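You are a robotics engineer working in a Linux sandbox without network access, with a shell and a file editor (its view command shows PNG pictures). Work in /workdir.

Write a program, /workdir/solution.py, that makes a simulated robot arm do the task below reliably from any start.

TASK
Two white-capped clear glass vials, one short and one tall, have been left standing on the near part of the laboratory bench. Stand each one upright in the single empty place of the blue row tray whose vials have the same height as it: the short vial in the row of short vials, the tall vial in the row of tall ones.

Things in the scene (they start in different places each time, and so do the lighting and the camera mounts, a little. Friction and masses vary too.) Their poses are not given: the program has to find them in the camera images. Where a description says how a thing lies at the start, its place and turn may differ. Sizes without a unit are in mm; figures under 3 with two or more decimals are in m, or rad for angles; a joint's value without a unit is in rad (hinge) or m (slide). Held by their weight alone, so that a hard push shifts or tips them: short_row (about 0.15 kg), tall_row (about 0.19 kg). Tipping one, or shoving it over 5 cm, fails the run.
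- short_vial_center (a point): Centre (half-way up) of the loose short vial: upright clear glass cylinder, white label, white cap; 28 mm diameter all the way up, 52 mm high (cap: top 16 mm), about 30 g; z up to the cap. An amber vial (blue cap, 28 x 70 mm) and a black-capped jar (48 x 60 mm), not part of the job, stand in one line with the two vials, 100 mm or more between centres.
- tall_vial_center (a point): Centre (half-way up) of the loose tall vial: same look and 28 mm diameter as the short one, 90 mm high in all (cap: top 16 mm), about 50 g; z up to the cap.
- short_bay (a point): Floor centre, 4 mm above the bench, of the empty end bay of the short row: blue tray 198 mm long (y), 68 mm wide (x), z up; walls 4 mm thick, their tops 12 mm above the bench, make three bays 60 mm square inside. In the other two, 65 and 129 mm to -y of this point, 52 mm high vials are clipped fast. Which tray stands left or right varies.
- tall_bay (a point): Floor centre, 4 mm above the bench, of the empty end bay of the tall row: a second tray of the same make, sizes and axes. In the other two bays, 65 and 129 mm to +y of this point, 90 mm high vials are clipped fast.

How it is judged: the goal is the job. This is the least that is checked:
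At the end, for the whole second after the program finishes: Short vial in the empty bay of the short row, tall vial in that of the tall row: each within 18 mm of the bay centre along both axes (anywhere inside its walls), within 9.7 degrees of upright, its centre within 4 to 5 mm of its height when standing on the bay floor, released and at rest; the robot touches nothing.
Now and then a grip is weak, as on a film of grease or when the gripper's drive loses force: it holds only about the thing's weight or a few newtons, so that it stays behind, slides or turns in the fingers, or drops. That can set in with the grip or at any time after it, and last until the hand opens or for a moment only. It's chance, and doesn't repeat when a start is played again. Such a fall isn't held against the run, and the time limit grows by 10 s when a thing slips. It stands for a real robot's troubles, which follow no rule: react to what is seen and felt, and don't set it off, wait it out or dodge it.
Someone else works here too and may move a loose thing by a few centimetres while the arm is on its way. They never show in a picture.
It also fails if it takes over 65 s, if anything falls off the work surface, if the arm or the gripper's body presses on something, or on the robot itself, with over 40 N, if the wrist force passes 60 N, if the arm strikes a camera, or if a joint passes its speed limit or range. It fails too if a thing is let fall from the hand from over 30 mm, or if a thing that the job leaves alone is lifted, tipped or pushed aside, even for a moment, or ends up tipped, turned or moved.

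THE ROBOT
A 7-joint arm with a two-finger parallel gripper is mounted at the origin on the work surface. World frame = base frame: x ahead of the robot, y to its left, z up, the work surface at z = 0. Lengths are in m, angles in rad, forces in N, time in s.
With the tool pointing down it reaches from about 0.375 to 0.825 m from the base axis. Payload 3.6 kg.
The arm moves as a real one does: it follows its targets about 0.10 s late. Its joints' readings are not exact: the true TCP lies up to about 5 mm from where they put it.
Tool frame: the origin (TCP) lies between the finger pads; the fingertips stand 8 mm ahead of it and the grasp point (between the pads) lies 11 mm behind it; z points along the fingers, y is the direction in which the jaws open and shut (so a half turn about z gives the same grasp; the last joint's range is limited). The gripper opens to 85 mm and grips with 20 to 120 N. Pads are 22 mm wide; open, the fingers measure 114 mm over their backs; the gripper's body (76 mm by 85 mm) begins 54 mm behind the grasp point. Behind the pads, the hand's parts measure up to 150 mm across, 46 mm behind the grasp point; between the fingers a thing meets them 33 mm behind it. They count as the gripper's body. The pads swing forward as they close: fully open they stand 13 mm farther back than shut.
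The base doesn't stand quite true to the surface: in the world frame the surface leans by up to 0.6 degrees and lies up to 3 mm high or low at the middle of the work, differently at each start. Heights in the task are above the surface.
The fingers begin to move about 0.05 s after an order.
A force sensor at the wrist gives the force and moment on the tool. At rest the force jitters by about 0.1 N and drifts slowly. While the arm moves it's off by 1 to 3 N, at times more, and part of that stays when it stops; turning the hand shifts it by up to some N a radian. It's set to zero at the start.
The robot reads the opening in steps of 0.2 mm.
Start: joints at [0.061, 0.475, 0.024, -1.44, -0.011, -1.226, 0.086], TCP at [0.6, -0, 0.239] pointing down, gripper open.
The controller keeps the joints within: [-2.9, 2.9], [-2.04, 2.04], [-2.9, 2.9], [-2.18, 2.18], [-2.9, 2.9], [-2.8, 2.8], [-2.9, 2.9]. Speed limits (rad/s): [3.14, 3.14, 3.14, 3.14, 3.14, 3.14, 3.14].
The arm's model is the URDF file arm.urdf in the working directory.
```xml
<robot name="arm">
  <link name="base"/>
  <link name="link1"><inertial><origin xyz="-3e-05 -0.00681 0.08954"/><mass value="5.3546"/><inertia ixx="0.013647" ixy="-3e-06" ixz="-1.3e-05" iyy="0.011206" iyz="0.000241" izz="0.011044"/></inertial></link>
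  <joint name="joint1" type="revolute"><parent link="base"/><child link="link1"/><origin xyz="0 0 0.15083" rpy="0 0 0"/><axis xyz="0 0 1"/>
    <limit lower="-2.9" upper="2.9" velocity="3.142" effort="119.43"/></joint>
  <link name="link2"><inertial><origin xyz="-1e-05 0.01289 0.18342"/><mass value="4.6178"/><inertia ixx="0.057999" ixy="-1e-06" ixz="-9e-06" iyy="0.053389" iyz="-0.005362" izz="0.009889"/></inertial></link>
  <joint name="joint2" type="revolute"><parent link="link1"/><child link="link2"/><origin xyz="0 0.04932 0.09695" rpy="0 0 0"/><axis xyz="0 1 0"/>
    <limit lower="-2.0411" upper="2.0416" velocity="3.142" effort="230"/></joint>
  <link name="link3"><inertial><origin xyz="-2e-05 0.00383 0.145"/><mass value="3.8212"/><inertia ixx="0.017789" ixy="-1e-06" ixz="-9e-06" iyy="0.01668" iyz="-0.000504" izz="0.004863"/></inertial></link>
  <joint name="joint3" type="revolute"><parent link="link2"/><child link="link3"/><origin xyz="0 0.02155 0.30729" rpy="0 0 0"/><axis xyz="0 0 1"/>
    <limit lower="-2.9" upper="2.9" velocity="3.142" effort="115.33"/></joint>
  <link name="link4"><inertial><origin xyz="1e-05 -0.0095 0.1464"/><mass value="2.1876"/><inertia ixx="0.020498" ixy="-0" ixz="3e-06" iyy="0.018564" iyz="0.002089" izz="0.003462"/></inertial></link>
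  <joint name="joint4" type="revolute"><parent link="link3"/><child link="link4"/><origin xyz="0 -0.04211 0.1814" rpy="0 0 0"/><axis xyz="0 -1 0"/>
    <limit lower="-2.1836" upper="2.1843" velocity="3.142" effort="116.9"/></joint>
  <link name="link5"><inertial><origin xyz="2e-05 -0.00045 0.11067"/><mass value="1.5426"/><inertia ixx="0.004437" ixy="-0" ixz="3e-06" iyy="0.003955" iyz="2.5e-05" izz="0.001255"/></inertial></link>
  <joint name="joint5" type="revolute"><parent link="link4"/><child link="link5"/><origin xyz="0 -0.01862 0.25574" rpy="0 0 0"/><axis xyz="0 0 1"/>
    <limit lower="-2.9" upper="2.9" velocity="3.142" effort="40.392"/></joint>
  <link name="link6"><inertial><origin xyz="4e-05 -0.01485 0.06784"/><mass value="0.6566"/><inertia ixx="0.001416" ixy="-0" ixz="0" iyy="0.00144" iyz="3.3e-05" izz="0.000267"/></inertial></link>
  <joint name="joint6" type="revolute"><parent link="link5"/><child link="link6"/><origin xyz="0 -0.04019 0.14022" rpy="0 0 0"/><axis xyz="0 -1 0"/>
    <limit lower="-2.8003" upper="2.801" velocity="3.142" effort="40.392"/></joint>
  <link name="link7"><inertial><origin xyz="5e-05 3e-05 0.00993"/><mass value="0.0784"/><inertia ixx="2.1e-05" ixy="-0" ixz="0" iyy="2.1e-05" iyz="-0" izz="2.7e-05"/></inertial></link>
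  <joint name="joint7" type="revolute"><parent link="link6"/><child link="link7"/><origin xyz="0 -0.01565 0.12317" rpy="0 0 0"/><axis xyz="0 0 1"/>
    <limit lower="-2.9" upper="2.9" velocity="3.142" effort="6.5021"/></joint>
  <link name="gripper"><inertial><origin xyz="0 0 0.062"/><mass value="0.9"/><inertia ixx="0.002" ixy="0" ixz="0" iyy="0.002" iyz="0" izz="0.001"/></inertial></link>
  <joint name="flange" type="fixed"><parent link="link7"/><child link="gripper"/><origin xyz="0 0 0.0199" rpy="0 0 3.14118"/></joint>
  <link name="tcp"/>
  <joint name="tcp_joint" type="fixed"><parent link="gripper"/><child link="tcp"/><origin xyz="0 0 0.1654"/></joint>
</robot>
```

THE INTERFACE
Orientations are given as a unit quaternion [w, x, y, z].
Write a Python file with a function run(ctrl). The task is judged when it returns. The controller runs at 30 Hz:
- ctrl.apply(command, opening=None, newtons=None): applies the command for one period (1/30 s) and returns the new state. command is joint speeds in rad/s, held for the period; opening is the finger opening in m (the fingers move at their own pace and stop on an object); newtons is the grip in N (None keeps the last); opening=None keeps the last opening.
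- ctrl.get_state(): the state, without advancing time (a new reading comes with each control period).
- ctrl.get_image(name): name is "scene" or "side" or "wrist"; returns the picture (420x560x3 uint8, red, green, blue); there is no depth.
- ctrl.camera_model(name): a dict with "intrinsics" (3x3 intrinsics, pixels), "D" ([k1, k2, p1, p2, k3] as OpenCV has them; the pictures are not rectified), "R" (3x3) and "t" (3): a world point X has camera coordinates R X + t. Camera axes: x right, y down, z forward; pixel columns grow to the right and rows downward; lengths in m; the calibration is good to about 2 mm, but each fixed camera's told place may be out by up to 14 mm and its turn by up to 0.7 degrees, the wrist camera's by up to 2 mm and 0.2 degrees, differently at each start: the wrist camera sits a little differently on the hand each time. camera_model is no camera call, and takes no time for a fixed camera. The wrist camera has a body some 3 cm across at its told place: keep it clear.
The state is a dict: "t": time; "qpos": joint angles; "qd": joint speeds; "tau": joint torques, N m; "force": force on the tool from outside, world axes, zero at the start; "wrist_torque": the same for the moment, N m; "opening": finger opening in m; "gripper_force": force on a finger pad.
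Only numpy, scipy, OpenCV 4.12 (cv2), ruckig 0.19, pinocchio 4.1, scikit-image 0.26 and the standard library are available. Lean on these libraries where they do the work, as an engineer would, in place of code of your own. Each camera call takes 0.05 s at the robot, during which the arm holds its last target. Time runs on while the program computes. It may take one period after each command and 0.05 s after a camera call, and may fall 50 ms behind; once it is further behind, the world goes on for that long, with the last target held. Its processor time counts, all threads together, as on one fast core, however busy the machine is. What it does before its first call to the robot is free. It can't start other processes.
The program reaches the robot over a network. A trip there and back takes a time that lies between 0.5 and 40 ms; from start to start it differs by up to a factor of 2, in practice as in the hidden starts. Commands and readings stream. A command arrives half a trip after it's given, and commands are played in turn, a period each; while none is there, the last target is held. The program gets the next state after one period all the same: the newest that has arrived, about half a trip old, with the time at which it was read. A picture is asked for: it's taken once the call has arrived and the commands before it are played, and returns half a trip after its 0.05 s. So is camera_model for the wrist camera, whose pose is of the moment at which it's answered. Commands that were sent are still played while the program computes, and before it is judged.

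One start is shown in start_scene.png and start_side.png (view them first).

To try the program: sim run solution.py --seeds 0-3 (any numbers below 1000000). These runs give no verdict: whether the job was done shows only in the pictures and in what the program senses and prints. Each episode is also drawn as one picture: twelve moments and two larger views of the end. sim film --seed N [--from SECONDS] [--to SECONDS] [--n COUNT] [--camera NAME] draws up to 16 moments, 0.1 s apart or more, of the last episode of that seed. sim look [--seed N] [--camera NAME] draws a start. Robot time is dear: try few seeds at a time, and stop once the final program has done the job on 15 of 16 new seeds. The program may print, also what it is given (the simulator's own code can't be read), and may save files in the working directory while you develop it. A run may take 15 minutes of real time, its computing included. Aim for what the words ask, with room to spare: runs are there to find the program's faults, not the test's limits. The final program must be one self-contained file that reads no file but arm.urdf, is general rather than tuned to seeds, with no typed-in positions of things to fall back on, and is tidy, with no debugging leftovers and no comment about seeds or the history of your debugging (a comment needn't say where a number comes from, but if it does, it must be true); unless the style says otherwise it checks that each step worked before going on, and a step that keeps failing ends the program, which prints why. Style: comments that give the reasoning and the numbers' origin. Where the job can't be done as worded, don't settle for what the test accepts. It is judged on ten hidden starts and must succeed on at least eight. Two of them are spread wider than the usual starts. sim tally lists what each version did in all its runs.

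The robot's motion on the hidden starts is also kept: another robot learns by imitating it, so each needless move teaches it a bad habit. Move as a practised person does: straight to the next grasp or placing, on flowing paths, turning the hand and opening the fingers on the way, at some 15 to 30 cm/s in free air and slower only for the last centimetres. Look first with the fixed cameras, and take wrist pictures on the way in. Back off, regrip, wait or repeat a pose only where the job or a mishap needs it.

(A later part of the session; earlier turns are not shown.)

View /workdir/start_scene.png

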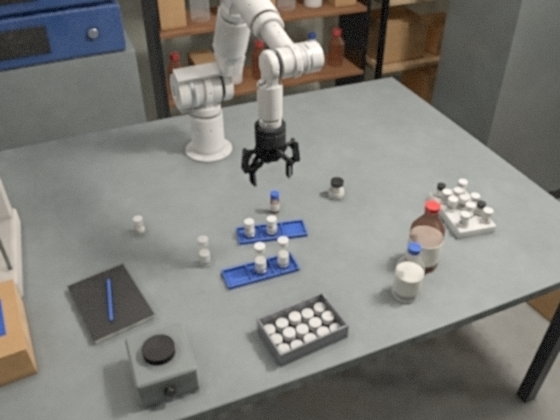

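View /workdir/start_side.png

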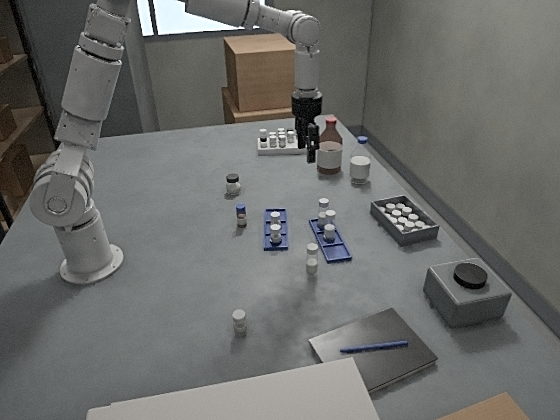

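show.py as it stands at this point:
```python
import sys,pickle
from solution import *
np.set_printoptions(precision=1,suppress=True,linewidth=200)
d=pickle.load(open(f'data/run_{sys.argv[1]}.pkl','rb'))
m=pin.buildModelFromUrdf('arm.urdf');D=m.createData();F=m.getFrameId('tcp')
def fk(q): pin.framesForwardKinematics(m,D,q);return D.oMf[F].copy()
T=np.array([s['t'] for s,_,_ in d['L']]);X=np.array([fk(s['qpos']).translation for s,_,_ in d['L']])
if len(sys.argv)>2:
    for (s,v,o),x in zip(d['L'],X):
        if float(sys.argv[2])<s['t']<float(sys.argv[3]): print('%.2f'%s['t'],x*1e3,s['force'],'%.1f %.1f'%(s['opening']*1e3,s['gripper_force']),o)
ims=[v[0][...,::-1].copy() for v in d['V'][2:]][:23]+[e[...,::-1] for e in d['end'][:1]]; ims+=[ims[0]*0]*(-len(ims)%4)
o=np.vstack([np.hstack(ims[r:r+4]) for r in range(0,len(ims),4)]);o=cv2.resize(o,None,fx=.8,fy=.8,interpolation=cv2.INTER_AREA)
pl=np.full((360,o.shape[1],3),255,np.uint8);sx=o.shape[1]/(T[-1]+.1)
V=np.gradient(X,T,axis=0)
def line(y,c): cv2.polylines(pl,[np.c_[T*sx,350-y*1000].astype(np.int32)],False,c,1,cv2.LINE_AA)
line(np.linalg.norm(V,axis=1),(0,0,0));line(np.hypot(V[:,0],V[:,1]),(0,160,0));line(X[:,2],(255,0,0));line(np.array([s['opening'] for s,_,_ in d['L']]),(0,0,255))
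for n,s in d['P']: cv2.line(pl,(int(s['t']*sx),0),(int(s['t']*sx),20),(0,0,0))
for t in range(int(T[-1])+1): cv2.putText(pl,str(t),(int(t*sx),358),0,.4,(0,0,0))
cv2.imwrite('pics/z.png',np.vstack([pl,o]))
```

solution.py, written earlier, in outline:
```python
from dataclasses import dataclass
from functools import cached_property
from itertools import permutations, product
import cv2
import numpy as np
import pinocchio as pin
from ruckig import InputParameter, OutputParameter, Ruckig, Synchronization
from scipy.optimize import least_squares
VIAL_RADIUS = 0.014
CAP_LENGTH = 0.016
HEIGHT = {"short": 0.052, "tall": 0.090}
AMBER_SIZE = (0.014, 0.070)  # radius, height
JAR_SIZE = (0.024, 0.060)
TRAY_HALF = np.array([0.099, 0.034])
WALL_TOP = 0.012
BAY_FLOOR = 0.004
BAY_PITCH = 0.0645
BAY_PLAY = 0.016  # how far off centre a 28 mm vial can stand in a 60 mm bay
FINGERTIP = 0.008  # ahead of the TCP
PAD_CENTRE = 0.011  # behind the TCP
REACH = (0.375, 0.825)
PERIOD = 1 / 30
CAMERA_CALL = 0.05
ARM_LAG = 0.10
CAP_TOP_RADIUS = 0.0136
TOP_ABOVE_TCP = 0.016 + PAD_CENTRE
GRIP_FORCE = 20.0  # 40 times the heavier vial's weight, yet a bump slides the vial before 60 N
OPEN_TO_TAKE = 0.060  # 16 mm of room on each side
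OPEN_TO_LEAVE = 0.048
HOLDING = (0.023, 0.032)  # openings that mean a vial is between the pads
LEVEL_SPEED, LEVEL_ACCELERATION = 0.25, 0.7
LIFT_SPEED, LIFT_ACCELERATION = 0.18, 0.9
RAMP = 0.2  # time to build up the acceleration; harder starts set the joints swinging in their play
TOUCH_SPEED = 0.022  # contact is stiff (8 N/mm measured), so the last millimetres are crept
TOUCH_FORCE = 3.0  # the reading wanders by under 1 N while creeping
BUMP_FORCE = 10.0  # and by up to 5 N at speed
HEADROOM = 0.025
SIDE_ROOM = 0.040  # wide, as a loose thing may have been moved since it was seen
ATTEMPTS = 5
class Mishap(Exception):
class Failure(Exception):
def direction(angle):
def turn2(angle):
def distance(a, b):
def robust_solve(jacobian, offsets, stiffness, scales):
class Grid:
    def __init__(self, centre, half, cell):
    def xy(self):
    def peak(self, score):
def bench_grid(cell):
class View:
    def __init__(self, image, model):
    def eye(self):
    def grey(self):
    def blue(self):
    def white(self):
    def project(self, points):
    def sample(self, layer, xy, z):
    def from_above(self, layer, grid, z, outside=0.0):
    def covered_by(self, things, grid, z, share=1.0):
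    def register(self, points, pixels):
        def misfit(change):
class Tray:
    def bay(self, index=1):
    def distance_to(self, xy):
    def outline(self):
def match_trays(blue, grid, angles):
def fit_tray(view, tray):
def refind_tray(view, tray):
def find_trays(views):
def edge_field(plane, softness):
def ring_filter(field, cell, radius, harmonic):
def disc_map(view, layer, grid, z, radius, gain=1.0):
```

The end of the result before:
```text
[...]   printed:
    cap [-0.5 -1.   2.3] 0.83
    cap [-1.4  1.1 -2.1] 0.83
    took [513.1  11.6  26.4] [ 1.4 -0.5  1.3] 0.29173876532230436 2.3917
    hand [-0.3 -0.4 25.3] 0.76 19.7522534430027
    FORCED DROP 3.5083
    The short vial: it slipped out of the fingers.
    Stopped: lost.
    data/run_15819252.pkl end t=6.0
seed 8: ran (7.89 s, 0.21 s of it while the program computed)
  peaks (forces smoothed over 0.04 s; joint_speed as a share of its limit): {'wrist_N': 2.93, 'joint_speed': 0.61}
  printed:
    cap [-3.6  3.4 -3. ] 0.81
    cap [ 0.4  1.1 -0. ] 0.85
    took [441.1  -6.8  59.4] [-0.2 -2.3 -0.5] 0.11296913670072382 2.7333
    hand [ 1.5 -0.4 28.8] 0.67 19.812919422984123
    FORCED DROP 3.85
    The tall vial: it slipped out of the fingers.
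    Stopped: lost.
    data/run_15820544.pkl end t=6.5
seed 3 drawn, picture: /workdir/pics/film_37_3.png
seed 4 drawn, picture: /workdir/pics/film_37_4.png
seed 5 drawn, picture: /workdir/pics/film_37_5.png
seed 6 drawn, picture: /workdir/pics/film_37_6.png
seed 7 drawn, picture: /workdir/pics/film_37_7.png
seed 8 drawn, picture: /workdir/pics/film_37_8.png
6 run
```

```bash
cd /workdir; python - <<'E'
import pickle,cv2,numpy as np
r=[]
for n in('15812329','15817280','15812584','15811821','15819252','15820544'):
    V=pickle.load(open(f'data/run_{n}.pkl','rb'))['V']
    r.append(np.hstack([v[0] for v in V[-4:-1]]))
cv2.imwrite('pics/za.png',np.vstack(r)[...,::-1])
E
python show.py 15817280 3.7 4.8
```

View /workdir/pics/za.png

View /workdir/pics/z.png

```text
3.73 [525.9 194.2 107.8] [0.7 0.6 1.7] 27.4 19.8 0.0
3.76 [531.7 194.4 107.4] [0.  1.2 0.7] 27.4 19.8 0.0
3.79 [537.4 194.6 106. ] [0.3 1.2 0.7] 27.4 19.8 0.0
3.83 [543.1 194.7 103.7] [0.4 0.4 0.7] 27.4 19.8 0.0
3.86 [548.5 194.8 100.5] [0.2 0.7 0.6] 27.4 19.8 0.0
3.89 [553.5 195.   96.6] [-0.1  0.8 -0.3] 27.4 19.8 0.032
3.92 [558.3 195.1  91.9] [ 0.3  0.8 -0. ] 28.7 0.0 0.032
3.96 [562.7 195.1  86.9] [ 0.4  0.7 -0.3] 31.6 0.0 0.032
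3.99 [566.2 194.8  81.5] [ 0.6  0.2 -0.3] 31.9 0.0 0.0
4.03 [569.  194.4  76. ] [ 0.6  0.9 -0.6] 30.6 0.0 0.0
4.11 [572.9 192.1  63.9] [ 0.2  1.  -1.8] 18.7 0.0 0.0
4.14 [574.  190.8  61.1] [ 0.2  0.6 -0.4] 13.7 0.0 0.06
4.17 [574.9 190.   58.6] [ 0.7 -1.1 -0.5] 12.5 0.0 0.06
4.21 [575.1 190.3  56.7] [ 0.6  0.8 -0.9] 17.2 0.0 0.06
4.24 [575.2 190.8  55.8] [ 0.5  0.6 -0.9] 22.0 0.0 0.06
4.28 [575.4 191.1  55.6] [ 0.4  0.9 -0.7] 27.1 0.0 0.06
4.31 [575.7 191.4  56. ] [ 0.2  0.5 -0.2] 32.1 0.0 0.06
4.34 [575.8 191.7  56.5] [ 0.7  0.8 -0.1] 36.9 0.0 0.06
4.38 [575.6 191.9  57. ] [ 0.5  1.  -0.8] 41.9 0.0 0.06
4.41 [575.2 191.9  58.5] [ 0.3  0.9 -1.1] 46.9 0.0 0.06
4.44 [574.7 191.8  61.4] [ 0.4  0.7 -1.3] 51.9 0.0 0.06
4.47 [574.3 191.5  65.6] [ 0.3  1.2 -1.2] 56.8 0.0 0.06
4.51 [573.9 191.1  70.7] [ 1.   1.1 -1.3] 59.6 0.0 0.06
4.54 [573.4 190.5  76.8] [ 0.4  1.6 -1.6] 60.0 0.0 0.06
4.58 [572.7 189.8  83.5] [ 1.9  2.5 -0.1] 60.0 0.0 0.06
4.61 [570.3 188.2  90. ] [1.6 1.5 0.2] 60.0 0.0 0.06
4.69 [561.5 182.4 103.8] [-0.5  0.8  1.7] 60.0 0.0 0.06
4.72 [559.9 179.9 106.8] [ 0.9  1.1 -0.5] 60.0 0.0 0.06
4.76 [556.4 176.5 110.2] [ 1.6  0.9 -0.4] 60.0 0.0 0.06
4.79 [551.6 172.3 114.3] [0.9 0.4 0.8] 60.0 0.0 0.06
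```

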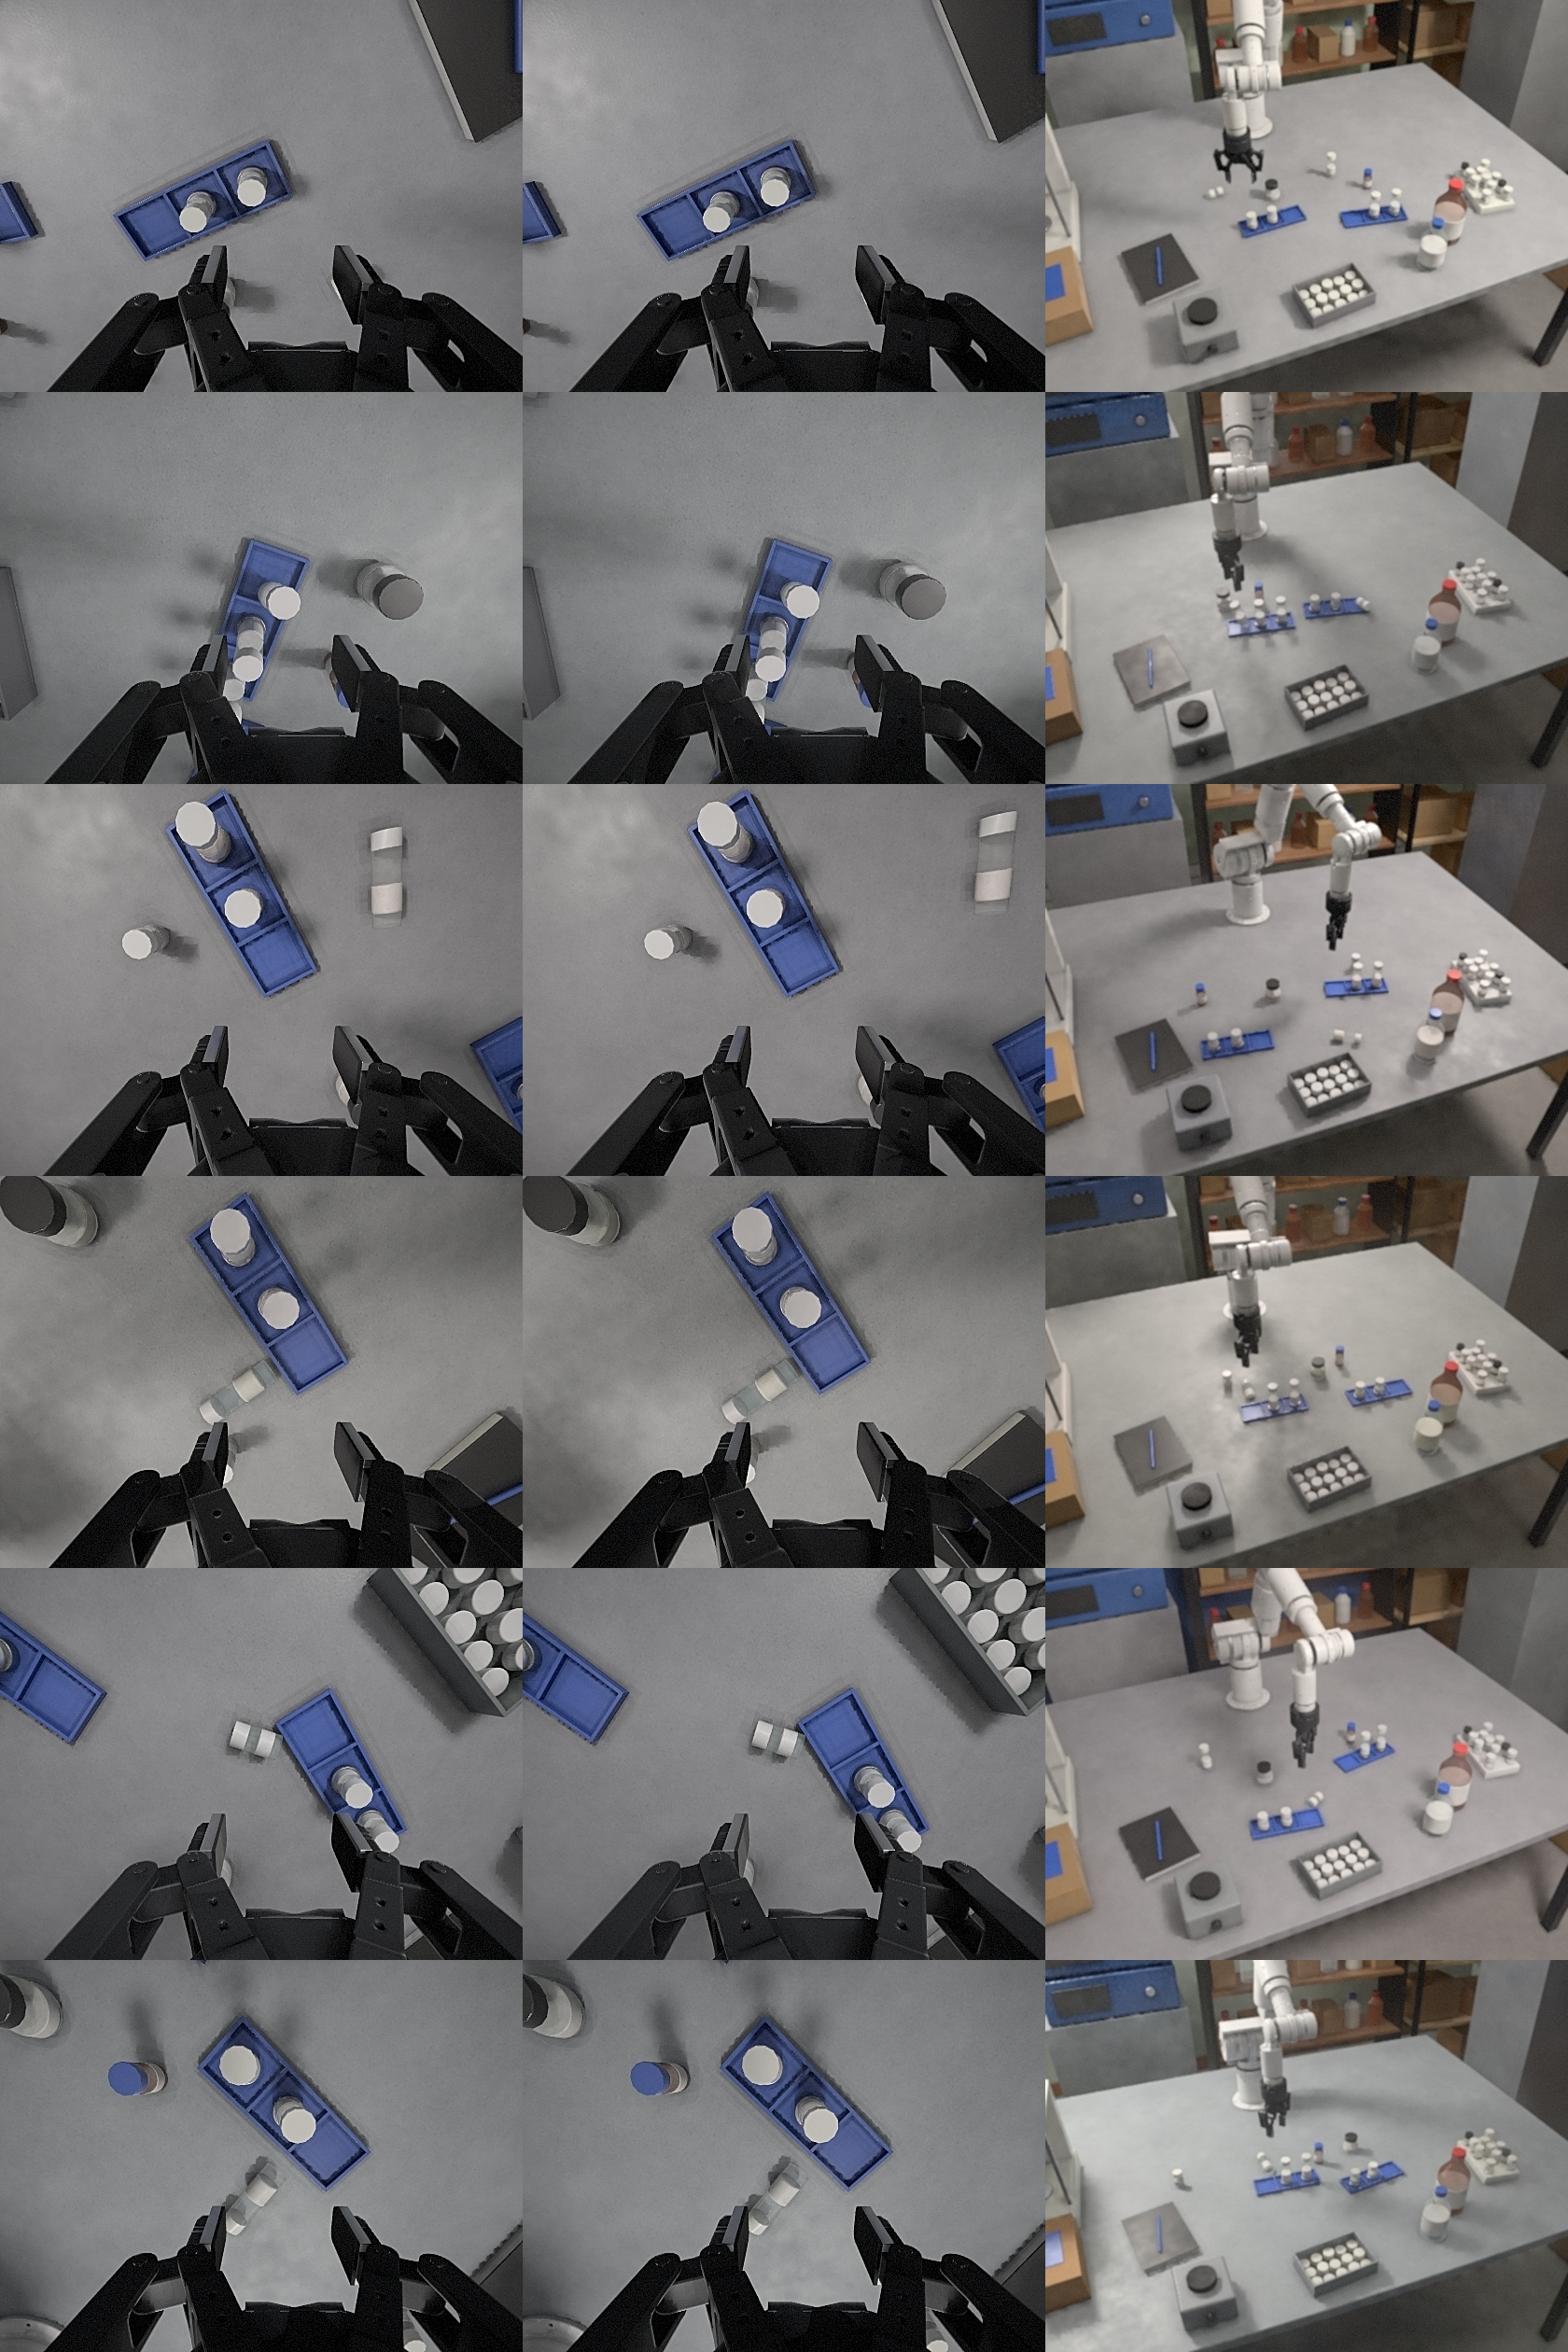

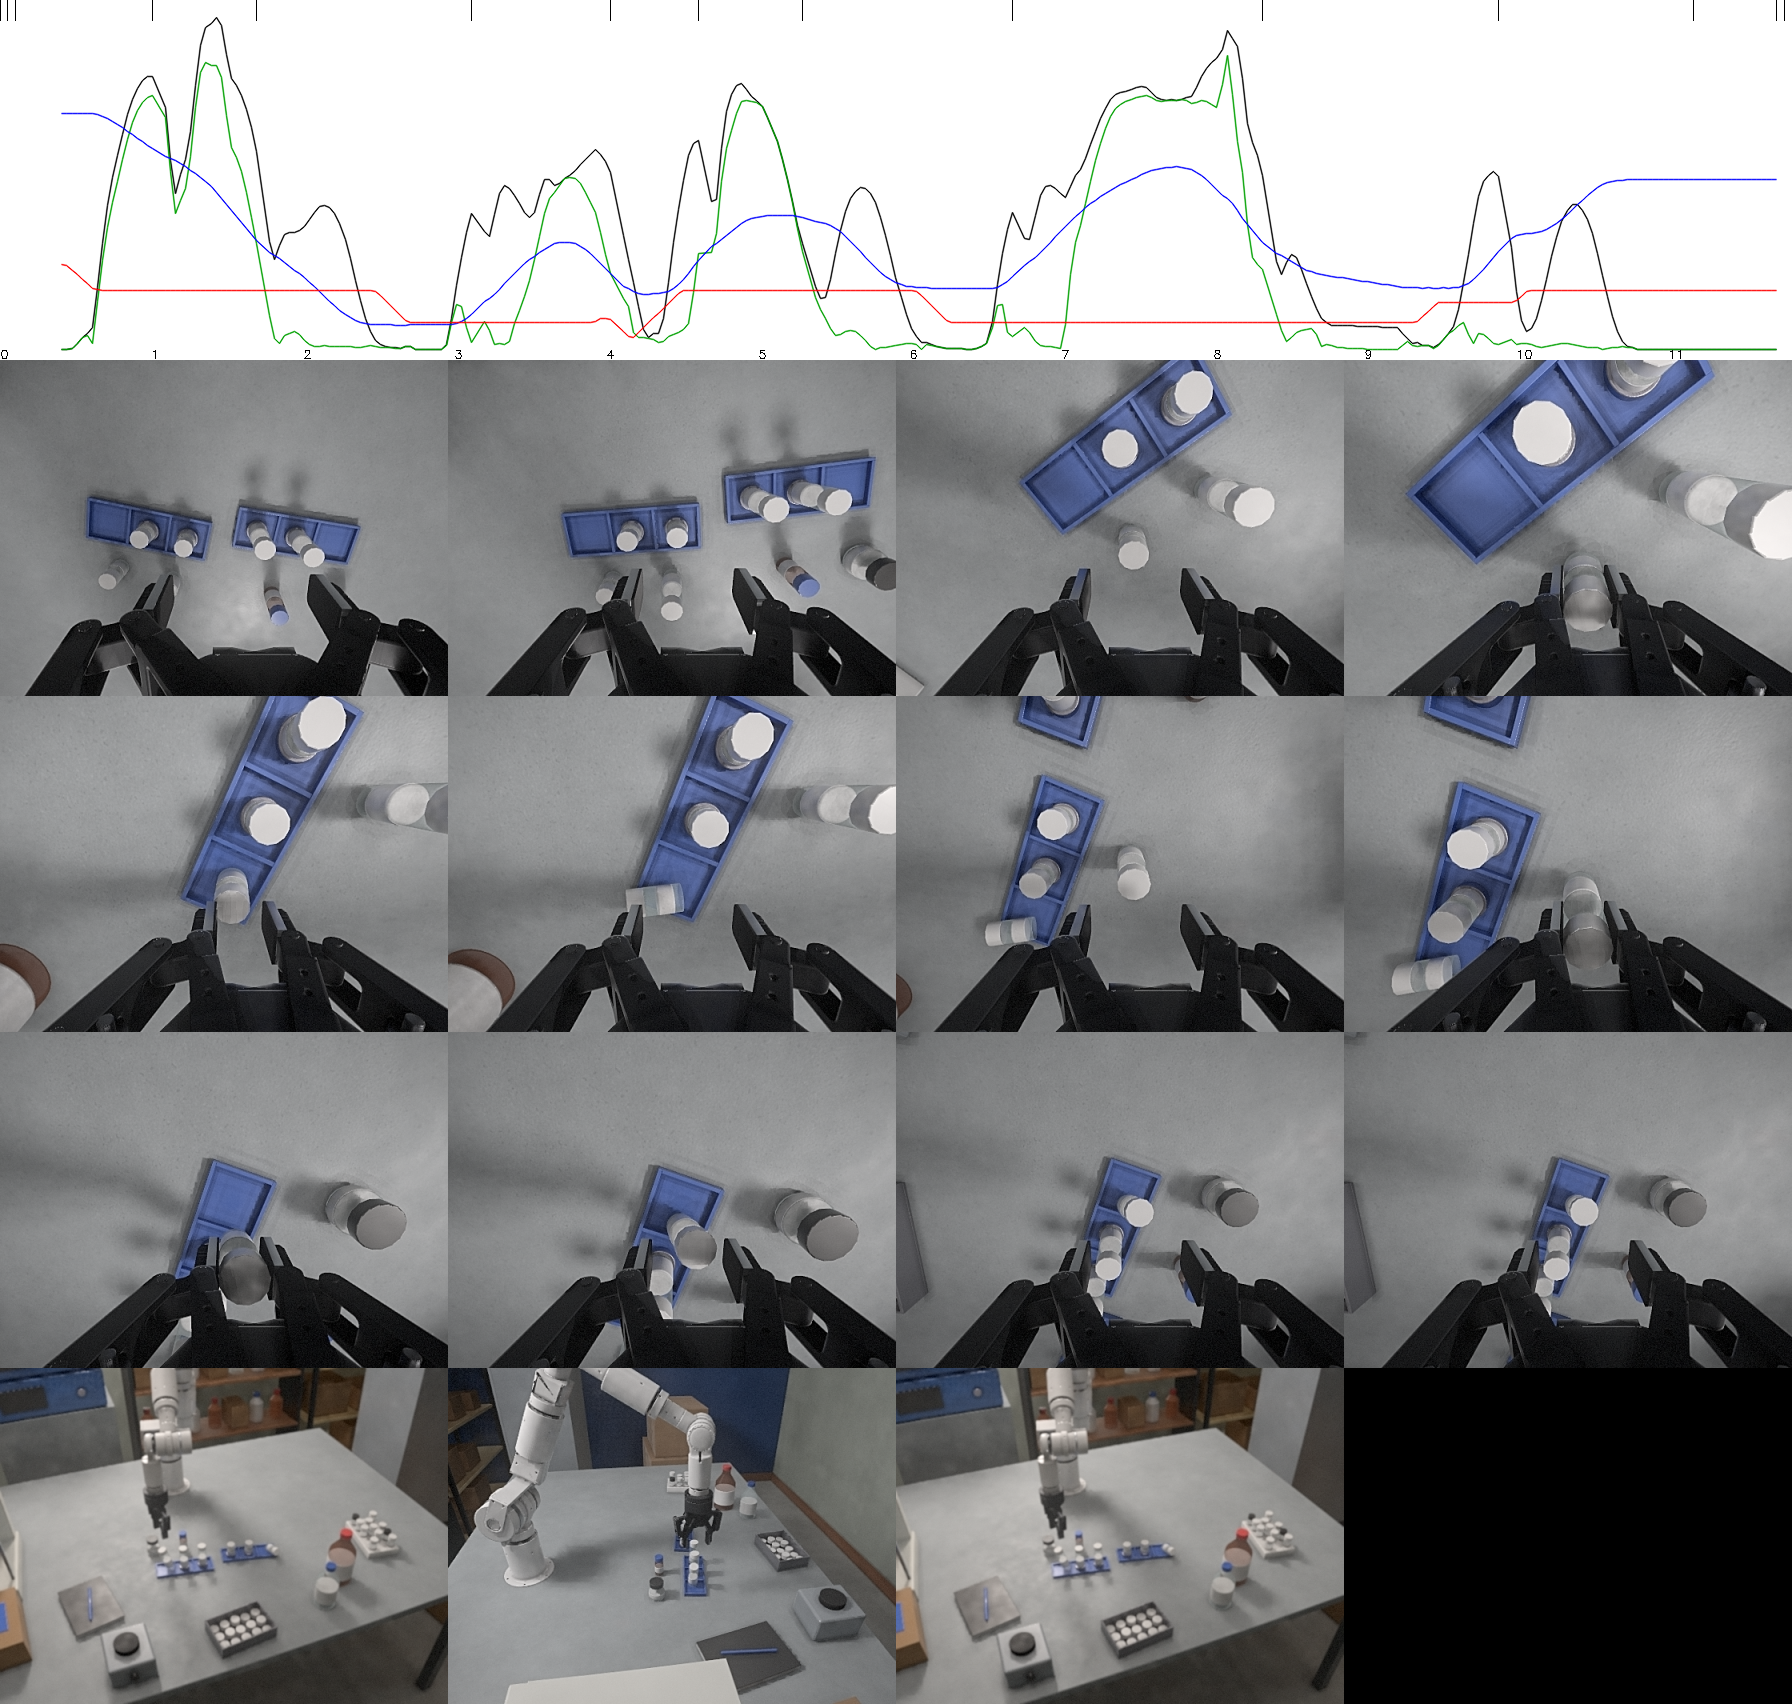

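```bash
cd /workdir; cat > l1.py <<'E'
import pickle
from solution import *
cases=[('15812584',-4,(415,100)),('15811821',-3,(250,232)),('15819252',-3,(272,182)),('15820544',-3,(270,250)),('15651148',-3,(362,172)),('15647227',-3,(248,250)),('15817280',8,(88,295))]
out=[]
for n,k,px in cases:
    v=View(*pickle.load(open(f'data/run_{n}.pkl','rb'))['V'][k])
    ray=v.R.T@np.linalg.inv(v.K)@np.r_[px,1];p=v.eye+ray*(.02-v.eye[2])/ray[2]
    g=Grid(p,.06,.00025);im=v.from_above(v.image,g,.02)[...,::-1].copy()
    for a in range(0,481,40):
        for b in range(0,481,40): cv2.circle(im,(a,b),1,(0,0,255),-1)
    w=np.clip(v.from_above(v.white,g,.02)/.4*255,0,255).astype(np.uint8)
    out.append(np.vstack([im,cv2.cvtColor(w,cv2.COLOR_GRAY2BGR)]))
out.append(out[0]*0)
cv2.imwrite('pics/z.png',np.vstack([np.hstack(out[:4]),np.hstack(out[4:])]))
E
python l1.py
```

View /workdir/pics/z.png

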